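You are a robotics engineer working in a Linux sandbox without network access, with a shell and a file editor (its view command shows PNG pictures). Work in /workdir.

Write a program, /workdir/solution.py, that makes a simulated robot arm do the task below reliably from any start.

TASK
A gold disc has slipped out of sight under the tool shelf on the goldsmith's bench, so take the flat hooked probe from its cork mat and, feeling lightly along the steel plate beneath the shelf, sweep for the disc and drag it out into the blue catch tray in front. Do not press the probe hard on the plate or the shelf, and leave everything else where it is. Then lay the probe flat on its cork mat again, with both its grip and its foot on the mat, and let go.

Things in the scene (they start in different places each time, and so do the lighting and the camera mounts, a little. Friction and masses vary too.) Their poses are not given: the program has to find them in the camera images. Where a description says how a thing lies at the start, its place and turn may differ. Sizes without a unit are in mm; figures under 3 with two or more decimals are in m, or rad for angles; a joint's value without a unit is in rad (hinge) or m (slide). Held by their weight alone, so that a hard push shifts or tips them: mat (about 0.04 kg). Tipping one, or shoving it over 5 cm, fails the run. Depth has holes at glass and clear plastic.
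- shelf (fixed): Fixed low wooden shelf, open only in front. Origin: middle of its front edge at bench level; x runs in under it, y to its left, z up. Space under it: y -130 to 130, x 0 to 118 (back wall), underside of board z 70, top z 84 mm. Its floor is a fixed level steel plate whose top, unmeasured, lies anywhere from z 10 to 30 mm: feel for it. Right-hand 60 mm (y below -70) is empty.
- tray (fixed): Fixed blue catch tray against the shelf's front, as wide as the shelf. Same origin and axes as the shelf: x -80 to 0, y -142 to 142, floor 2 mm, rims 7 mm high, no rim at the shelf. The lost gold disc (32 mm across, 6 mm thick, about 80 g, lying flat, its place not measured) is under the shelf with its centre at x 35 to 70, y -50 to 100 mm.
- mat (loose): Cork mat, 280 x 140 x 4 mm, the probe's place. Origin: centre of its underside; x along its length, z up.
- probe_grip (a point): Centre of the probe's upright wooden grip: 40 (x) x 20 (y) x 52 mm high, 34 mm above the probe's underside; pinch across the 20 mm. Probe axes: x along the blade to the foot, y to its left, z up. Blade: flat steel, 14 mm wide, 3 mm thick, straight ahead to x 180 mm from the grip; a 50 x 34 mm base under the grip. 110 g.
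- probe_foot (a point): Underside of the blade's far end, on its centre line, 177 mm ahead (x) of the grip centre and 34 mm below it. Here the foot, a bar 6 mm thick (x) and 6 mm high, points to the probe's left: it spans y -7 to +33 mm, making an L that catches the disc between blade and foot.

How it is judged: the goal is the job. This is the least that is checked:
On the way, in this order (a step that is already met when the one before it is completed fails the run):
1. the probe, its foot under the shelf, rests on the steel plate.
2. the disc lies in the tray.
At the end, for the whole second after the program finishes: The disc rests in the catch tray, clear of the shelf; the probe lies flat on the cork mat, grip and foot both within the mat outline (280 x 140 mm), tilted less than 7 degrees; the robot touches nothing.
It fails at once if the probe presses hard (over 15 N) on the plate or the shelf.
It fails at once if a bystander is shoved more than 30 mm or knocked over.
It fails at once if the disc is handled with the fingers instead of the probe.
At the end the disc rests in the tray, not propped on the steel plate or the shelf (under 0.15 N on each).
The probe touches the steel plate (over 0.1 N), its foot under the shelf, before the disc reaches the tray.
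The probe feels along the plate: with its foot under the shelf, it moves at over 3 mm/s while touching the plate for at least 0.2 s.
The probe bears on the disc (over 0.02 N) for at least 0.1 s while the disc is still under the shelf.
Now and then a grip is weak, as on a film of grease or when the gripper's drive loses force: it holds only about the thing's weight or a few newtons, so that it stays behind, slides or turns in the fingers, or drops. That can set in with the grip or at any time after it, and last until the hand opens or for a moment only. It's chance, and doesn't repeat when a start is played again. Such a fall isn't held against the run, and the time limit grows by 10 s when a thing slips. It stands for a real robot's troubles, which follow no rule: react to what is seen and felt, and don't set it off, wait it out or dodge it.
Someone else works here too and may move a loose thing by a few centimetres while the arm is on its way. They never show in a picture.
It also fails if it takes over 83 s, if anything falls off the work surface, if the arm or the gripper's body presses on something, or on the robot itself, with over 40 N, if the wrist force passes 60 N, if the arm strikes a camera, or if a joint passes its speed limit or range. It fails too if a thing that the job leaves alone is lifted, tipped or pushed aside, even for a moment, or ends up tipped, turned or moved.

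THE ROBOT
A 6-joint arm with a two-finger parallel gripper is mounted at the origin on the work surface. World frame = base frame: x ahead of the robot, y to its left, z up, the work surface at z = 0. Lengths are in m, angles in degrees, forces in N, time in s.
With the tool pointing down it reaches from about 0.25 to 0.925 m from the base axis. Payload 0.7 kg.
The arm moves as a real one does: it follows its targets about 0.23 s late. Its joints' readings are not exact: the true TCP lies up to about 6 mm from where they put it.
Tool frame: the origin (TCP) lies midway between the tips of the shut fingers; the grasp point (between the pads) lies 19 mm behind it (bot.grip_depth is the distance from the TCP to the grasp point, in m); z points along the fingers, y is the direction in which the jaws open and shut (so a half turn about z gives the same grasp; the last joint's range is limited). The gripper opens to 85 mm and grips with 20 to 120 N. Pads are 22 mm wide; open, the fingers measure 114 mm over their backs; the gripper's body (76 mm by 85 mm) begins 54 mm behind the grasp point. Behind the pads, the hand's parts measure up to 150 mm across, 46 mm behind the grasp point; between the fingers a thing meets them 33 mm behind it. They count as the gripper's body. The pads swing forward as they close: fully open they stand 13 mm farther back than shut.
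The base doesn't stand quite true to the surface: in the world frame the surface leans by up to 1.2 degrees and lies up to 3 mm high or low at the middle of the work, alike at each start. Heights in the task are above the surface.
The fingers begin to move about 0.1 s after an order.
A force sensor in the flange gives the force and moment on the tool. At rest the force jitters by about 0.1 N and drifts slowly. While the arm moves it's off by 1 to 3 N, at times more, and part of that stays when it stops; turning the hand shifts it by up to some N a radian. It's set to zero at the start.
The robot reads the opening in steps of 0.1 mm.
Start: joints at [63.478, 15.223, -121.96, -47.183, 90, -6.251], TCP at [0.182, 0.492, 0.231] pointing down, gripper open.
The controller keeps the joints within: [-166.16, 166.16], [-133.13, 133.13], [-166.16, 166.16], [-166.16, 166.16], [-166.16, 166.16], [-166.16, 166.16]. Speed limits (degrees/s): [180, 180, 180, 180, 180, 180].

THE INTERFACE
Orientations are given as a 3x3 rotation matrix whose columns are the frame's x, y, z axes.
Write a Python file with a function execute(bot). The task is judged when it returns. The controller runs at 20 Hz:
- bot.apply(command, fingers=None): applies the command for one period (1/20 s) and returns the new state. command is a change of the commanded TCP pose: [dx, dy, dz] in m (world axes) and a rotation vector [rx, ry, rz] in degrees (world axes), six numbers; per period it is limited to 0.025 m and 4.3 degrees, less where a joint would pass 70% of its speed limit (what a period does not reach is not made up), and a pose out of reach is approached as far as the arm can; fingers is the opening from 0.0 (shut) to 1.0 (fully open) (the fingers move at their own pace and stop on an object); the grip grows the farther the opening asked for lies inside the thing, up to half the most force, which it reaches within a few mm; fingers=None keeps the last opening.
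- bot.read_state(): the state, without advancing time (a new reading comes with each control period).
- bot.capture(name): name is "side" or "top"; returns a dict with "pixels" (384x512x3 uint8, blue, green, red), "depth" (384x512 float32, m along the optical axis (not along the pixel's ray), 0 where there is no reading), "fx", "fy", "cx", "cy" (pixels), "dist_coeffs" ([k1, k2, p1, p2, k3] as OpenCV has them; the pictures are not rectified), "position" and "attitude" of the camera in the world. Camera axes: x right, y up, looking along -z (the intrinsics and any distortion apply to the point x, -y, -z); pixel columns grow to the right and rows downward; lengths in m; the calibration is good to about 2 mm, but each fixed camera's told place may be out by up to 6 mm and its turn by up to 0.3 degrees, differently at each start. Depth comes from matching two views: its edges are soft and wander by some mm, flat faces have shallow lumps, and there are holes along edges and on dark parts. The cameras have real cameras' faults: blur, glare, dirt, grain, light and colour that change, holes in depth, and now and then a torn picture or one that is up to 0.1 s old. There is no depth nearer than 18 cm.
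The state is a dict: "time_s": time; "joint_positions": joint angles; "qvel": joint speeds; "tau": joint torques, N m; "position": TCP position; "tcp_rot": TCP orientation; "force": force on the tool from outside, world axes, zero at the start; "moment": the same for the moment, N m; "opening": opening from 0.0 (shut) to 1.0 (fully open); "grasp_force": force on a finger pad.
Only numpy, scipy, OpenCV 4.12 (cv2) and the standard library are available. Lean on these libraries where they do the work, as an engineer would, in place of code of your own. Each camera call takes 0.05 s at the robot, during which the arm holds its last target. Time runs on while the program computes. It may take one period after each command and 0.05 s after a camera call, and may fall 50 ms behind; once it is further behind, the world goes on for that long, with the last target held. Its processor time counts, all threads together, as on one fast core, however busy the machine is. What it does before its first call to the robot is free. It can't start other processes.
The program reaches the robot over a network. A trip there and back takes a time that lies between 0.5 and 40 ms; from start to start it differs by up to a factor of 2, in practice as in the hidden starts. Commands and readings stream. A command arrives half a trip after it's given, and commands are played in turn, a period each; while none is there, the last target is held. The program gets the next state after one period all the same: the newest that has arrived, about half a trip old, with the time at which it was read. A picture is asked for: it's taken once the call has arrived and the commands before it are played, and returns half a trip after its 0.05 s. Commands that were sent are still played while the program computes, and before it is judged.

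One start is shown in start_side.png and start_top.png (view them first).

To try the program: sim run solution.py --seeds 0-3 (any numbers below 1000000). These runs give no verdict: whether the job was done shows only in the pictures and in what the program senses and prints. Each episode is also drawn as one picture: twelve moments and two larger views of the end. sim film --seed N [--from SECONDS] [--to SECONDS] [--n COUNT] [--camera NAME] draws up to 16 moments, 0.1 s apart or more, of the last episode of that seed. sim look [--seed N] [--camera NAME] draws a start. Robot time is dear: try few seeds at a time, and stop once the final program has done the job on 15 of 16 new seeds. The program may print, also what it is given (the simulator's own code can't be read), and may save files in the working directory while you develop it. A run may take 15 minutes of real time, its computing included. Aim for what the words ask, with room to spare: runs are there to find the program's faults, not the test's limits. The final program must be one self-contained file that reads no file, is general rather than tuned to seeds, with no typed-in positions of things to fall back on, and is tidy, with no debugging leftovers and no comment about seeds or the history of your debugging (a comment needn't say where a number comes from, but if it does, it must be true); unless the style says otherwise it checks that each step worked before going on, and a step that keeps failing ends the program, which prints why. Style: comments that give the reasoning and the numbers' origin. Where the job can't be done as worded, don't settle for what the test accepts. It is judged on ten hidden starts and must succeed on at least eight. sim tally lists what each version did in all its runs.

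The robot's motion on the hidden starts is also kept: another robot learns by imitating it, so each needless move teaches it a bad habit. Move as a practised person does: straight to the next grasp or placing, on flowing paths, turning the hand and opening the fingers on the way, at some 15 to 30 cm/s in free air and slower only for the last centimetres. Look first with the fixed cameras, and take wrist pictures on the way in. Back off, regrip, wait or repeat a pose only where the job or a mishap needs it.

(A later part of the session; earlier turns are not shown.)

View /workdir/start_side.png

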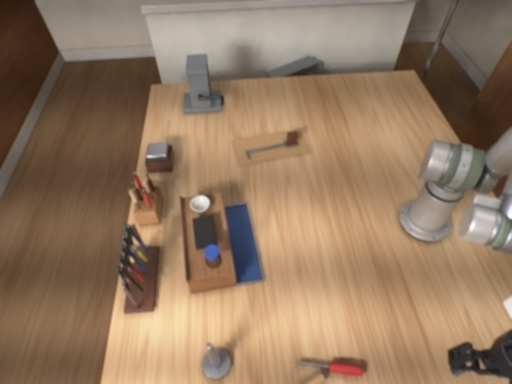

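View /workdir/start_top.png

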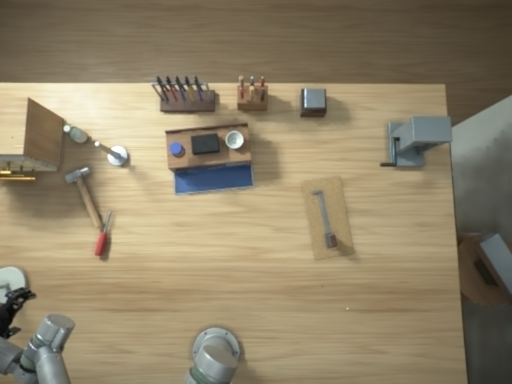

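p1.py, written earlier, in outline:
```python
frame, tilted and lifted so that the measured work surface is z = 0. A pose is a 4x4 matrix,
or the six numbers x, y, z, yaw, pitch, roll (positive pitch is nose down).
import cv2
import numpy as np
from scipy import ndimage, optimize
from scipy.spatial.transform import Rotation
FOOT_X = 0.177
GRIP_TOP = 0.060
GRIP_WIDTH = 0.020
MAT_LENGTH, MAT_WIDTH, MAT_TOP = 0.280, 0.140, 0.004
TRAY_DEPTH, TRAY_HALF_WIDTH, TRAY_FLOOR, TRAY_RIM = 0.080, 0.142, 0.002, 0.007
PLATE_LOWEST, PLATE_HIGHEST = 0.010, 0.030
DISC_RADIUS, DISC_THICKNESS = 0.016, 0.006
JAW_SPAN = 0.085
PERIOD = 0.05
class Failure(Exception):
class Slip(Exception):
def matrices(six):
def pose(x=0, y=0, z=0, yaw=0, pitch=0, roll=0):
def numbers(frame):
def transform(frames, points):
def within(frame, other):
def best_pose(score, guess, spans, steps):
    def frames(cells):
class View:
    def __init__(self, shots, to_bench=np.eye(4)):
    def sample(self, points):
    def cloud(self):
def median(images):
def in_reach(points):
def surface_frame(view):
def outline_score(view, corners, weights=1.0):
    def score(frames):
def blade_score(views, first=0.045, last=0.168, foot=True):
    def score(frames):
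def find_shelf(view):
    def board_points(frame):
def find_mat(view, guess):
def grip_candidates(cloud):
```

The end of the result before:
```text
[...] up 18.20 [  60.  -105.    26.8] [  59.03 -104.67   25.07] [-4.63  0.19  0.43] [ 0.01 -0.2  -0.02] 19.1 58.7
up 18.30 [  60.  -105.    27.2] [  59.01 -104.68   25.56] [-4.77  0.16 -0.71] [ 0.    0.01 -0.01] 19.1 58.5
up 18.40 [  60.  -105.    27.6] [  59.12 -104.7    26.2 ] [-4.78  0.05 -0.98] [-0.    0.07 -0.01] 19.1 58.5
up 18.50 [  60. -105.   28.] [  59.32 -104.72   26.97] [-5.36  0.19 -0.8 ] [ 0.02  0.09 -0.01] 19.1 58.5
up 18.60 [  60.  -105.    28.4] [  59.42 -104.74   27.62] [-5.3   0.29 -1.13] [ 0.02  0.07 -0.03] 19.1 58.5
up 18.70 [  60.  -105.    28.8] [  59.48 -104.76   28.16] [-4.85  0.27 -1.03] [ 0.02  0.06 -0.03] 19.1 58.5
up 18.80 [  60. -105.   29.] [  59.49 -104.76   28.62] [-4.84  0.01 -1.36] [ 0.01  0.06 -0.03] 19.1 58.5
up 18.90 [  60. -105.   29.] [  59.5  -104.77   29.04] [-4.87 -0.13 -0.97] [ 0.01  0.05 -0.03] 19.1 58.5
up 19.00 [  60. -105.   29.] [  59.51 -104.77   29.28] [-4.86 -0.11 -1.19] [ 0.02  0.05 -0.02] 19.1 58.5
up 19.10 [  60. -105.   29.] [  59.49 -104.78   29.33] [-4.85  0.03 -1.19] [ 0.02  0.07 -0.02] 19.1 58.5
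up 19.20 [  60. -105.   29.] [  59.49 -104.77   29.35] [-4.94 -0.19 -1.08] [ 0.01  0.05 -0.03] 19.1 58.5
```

```bash
cd /workdir; cp data/x.pkl data/x1.pkl; cat > plot.py <<'E'
import numpy as np,cv2
def plot(t,panels,fn='a.png',W=1600,H=190):
    out=[];cols=[(0,0,220),(0,150,0),(220,0,0),(0,0,0),(180,0,180),(0,160,200)]
    for name,ys in panels:
        ys=np.array(ys,float).reshape(len(t),-1);im=np.full((H,W,3),255,'u1');lo,hi=np.nanmin(ys),np.nanmax(ys)+1e-9
        X=lambda a:60+(a-t[0])/(t[-1]-t[0])*(W-70);Y=lambda a:H-12-(a-lo)/(hi-lo)*(H-24)
        for s in np.arange(np.ceil(t[0]),t[-1]):cv2.line(im,(int(X(s)),0),(int(X(s)),H),(225,)*3);cv2.putText(im,'%d'%s,(int(X(s)),H-2),0,.35,(0,0,0))
        for v in list(np.linspace(lo,hi,5)):cv2.line(im,(60,int(Y(v))),(W,int(Y(v))),(225,)*3);cv2.putText(im,'%.2f'%v,(0,int(Y(v))+4),0,.4,(0,0,0))
        if lo<0<hi:cv2.line(im,(60,int(Y(0))),(W,int(Y(0))),(130,)*3)
        for y,c in zip(ys.T,cols):cv2.polylines(im,[np.c_[X(t),Y(y)].astype('i4')],False,c,1,cv2.LINE_AA)
        cv2.putText(im,name,(70,14),0,.5,(0,0,0));im[-1]=0;out.append(im)
    cv2.imwrite(fn,np.vstack(out))
E
cat > kin.py <<'E'
from p1 import *
from plot import plot
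import pickle
np.set_printoptions(precision=4,suppress=True,linewidth=200)
d=pickle.load(open('data/x1.pkl','rb'));L=d['log']
q=np.radians([l[1]['joint_positions'] for l in L]);P=np.array([l[1]['position'] for l in L]);Rm=np.array([l[1]['tcp_rot'] for l in L]);t=np.array([l[1]['time_s'] for l in L])
print(np.degrees(q[::40]))
def fk(x,q):
    T=np.tile(np.eye(4),(len(q),1,1))
    for j in range(6):
        w=x[6*j:6*j+3]/np.linalg.norm(x[6*j:6*j+3]);p=x[6*j+3:6*j+6]
        E=np.tile(np.eye(4),(len(q),1,1));E[:,:3,:3]=Rotation.from_rotvec((q[:,j]-q0[j])[:,None]*w).as_matrix();E[:,:3,3]=p-E[:,:3,:3]@p;T=T@E
    return T@T0
# planar reduction
c,s=np.cos(q[:,0]),np.sin(q[:,0])
r=c*P[:,0]+s*P[:,1];lat=-s*P[:,0]+c*P[:,1];print('lat',lat.mean(),lat.std())
zr=c*Rm[:,0,2]+s*Rm[:,1,2];tilt=np.arcsin(zr)
print('tilt',np.linalg.lstsq(np.c_[q[:,1:4],np.ones(len(q))],tilt,rcond=None)[:2])
for sg in(1,-1):
    a=q[:,1];b=a+sg*q[:,2]
    for sa in(1,-1):
        A=np.c_[np.ones(len(q)),np.exp(1j*sa*a),np.exp(1j*sa*b),np.exp(1j*tilt)]
        x=np.linalg.lstsq(A,r+1j*P[:,2],rcond=None);print(sg,sa,x[0],np.sqrt(x[1]/len(q)))
E
python3 kin.py
```

```text
[[  63.4775   15.2516 -121.9866  -47.1625   89.9996   -6.2505]
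 [  -0.7592    8.1661 -161.254   -80.3851   89.6338  -30.4125]
 [ -45.4865   34.1016 -133.3634  -78.443    89.6772  -41.5515]
 [ -45.5349   44.6065 -133.8666  -89.4029   89.6877  -41.6051]
 [ -42.2604   38.4063 -140.4235  -89.3436   89.4062  -39.9236]
 [  -1.0954   41.4889 -164.5681 -114.3595   88.9184   -6.9798]
 [   1.5724   34.4432 -147.1089  -89.8898   89.021    -4.3734]
 [   1.5751   38.4091 -147.406   -94.1644   89.0209   -4.3732]
 [   1.553    40.1707 -147.4887  -95.8676   89.0258   -4.4253]]
lat 0.0545524964507934 0.0014284201373159346
tilt (array([-0.9999,  0.9999, -0.9999,  1.5706]), array([0.]))
1 1 [ 1.3697+0.5718j -0.1614+0.32j    0.261 +0.1797j -0.7087-0.3723j] [0.0255]
1 -1 [-0.2189+0.3094j  0.3635-0.0928j  0.3069-0.136j   0.3835-0.2745j] [0.0123]
-1 1 [ 1.1142+0.6733j -0.3885-0.2282j  0.0511-0.2789j -0.4522-0.4687j] [0.0332]
-1 -1 [0.0004+0.2548j 0.    +0.4607j 0.    +0.3438j 0.1669-0.2158j] [0.]
```

```bash
cd /workdir; cat >> kin.py <<'E'
print(np.polyfit(np.cos(q[:,4]),lat,1))
def FK(q):
    a=np.degrees(q)
    return pose(z=.2548,yaw=a[0])@pose(x=.0004,y=LAT,pitch=a[1])@pose(z=.4607,pitch=-a[2])@pose(z=.3438,pitch=a[3]-90)@pose(x=.1669,roll=SG*(90-a[4]))@pose(z=-.2158,yaw=-a[5])@pose(roll=180)
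k,LAT=np.polyfit(np.cos(q[:,4]),lat,1);SG=np.sign(k)
def err(A,B):return np.r_[A[:3,3]-B[:3,3],Rotation.from_matrix(A[:3,:3]@B[:3,:3].T).as_rotvec()]
QC=[]
for i,l in enumerate(L):
    T=pose(*P[i]);T[:3,:3]=Rm[i];f=FK(q[i])
    if i%80==0:print(err(f,T))
    J=np.array([err(FK(q[i]+1e-5*e),f)/1e-5 for e in np.eye(6)]).T
    G=d['bench']@l[2]@pose(z=-.0187,roll=180);x=q[i].copy()
    for _ in range(25):x+=np.linalg.solve(J,err(G,FK(x))+err(f,T))
    QC.append(x)
QC=np.degrees(QC);Q=np.degrees(q);np.savez('data/q.npz',t=t,Q=Q,QC=QC)
from scipy import signal
tt=np.arange(t[0],t[-1],.005)
U=QC[np.clip(np.searchsorted(t-.05,tt,'right')-1,0,None)]
def model(p,j):
    u=U[:,j]-U[0,j]
    for tau in p[1:3]:a=np.exp(-.005/abs(tau));u=signal.lfilter([1-a],[1,-a],u)
    return np.interp(t-p[0],tt,u)+U[0,j]
r=optimize.least_squares(lambda p:model(p,0)-Q[:,0],[.1,.1,.04]);print(r.x)
plot(t,[('j%d err, sign v'%(j+1),np.c_[np.clip(Q[:,j]-model(r.x,j),-.6,.6),.1*np.tanh(np.gradient(QC[:,j])*50)]) for j in range(6)])
E
python3 kin.py | tail -8
```

View /workdir/a.png

```text
-1 -1 [0.0004+0.2548j 0.    +0.4607j 0.    +0.3438j 0.1669-0.2158j] [0.]
[-0.2158  0.0572]
[ 0.      0.0001  0.      0.     -0.     -0.    ]
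[ 0.0001 -0.0001  0.      0.     -0.     -0.    ]
[ 0.0001 -0.      0.     -0.     -0.     -0.    ]
[ 0.0001  0.      0.     -0.     -0.     -0.    ]
[ 0.0001  0.      0.     -0.     -0.     -0.    ]
[0.1388 0.1154 0.006 ]
```

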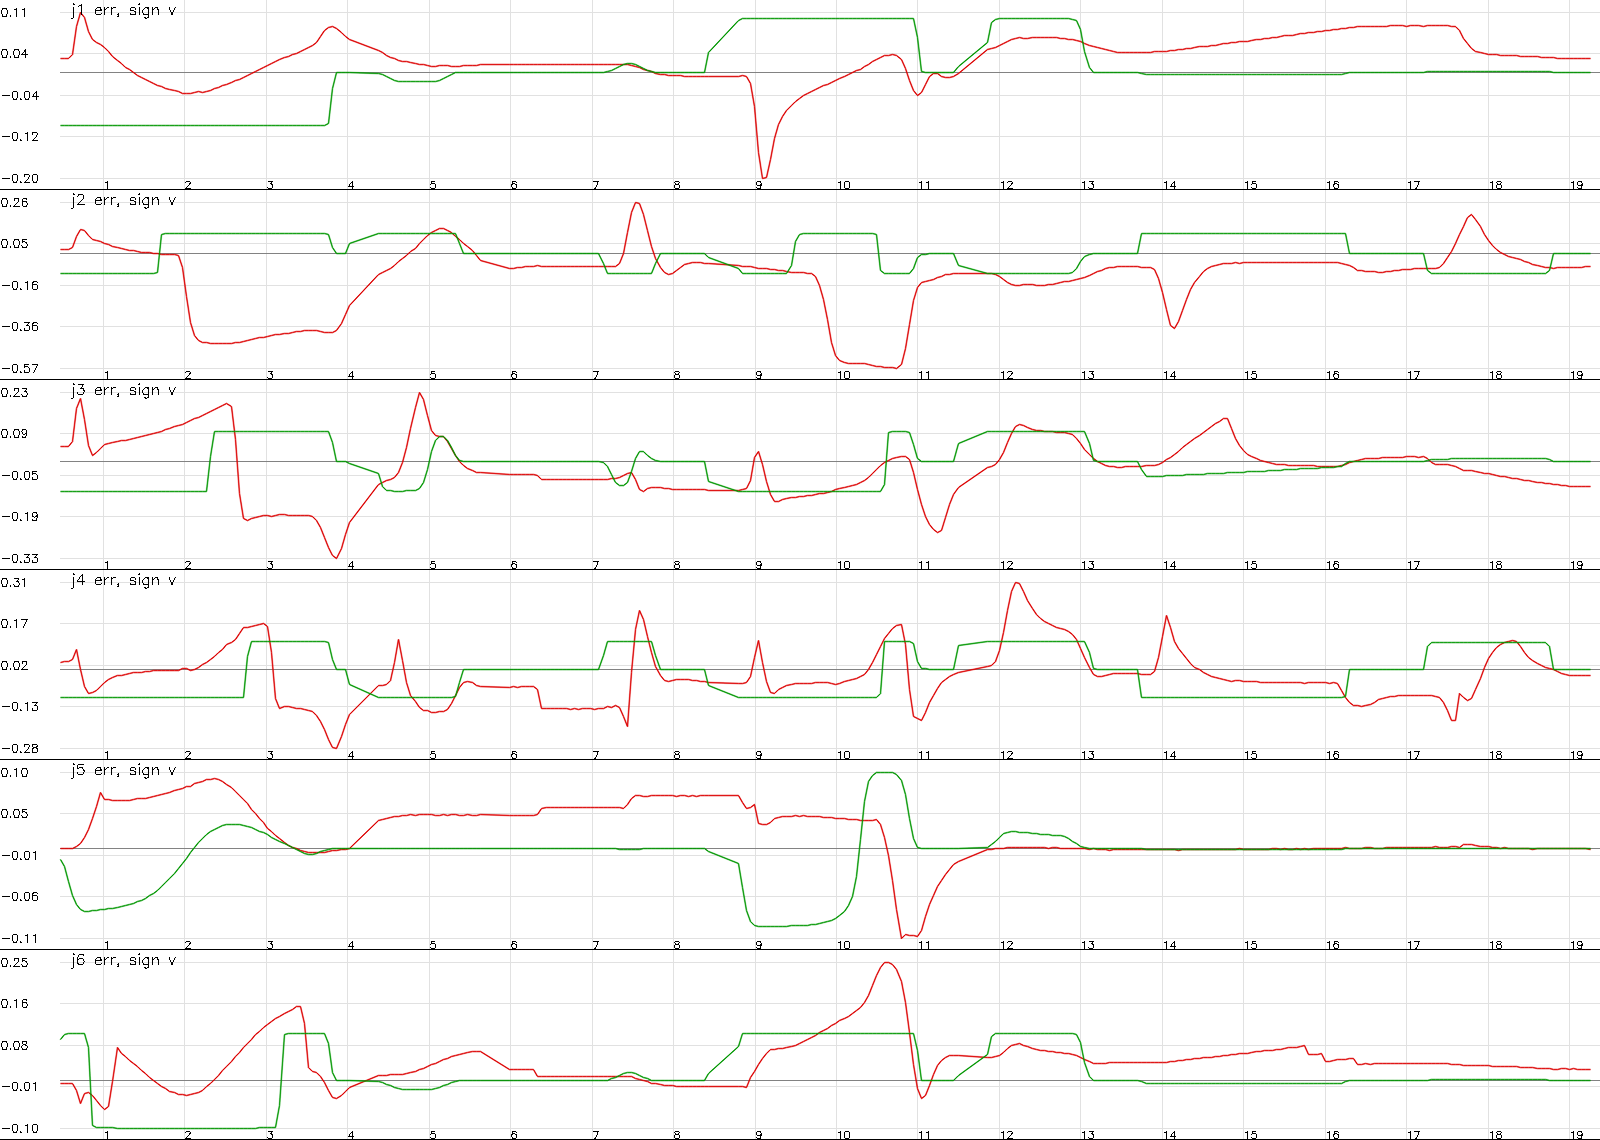

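```bash
cd /workdir; cat > v3.py <<'E'
from p1 import *
import pickle
np.set_printoptions(precision=1,suppress=True,linewidth=200)
d=pickle.load(open('data/x1.pkl','rb'));rows=[]
for k,(sh,h) in d['pics'].items():
    p=h@pose(z=-.042) if k!='hover' else d['p'];row=[]
    for n in sh:
        v=View(sh[n],d['tb'][n])
        f,s=best_pose(blade_score([v],.08),p,[.012,.012,0,0,0,0],[.002,.002,1,1,1,1]);print(k,n,within(p,f)[:2]*1e3,'%.2f'%s)
        l=transform(np.linalg.inv(v.frame)@p,[[.09,0,0]])[0];u=(v.intrinsics@l/l[2])[:2]
        row.append(cv2.resize(cv2.getRectSubPix(sh[n][0]['pixels'],(130,90),tuple(u)),None,fx=4,fy=4,interpolation=cv2.INTER_CUBIC))
        if n=='top':
            g=cv2.applyColorMap((np.clip(np.nan_to_num(v.cloud()[...,2])/.1,0,1)*255).astype('u1'),cv2.COLORMAP_TURBO)
            row.append(cv2.resize(cv2.getRectSubPix(g,(130,90),tuple(u)),None,fx=4,fy=4,interpolation=0))
    rows.append(np.hstack(row))
cv2.imwrite('a.png',np.vstack(rows))
E
python3 v3.py
```

View /workdir/a.png

View /workdir/pics/film_9_1.png

```text
hover top [0.3 0.1] 0.62
hover side [-3.1  2.7] 0.53
down top [-0.6  0.2] 0.62
down side [-3.4  4.3] 0.53
lift top [2.3 1.1] 0.58
lift side [-2.6  6.4] 0.37
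entry top [5.6 1.5] 0.70
entry side [-16.7   7.5] 0.37
in top [3.8 3.5] 0.35
in side [-6.5  5.8] 0.26
```

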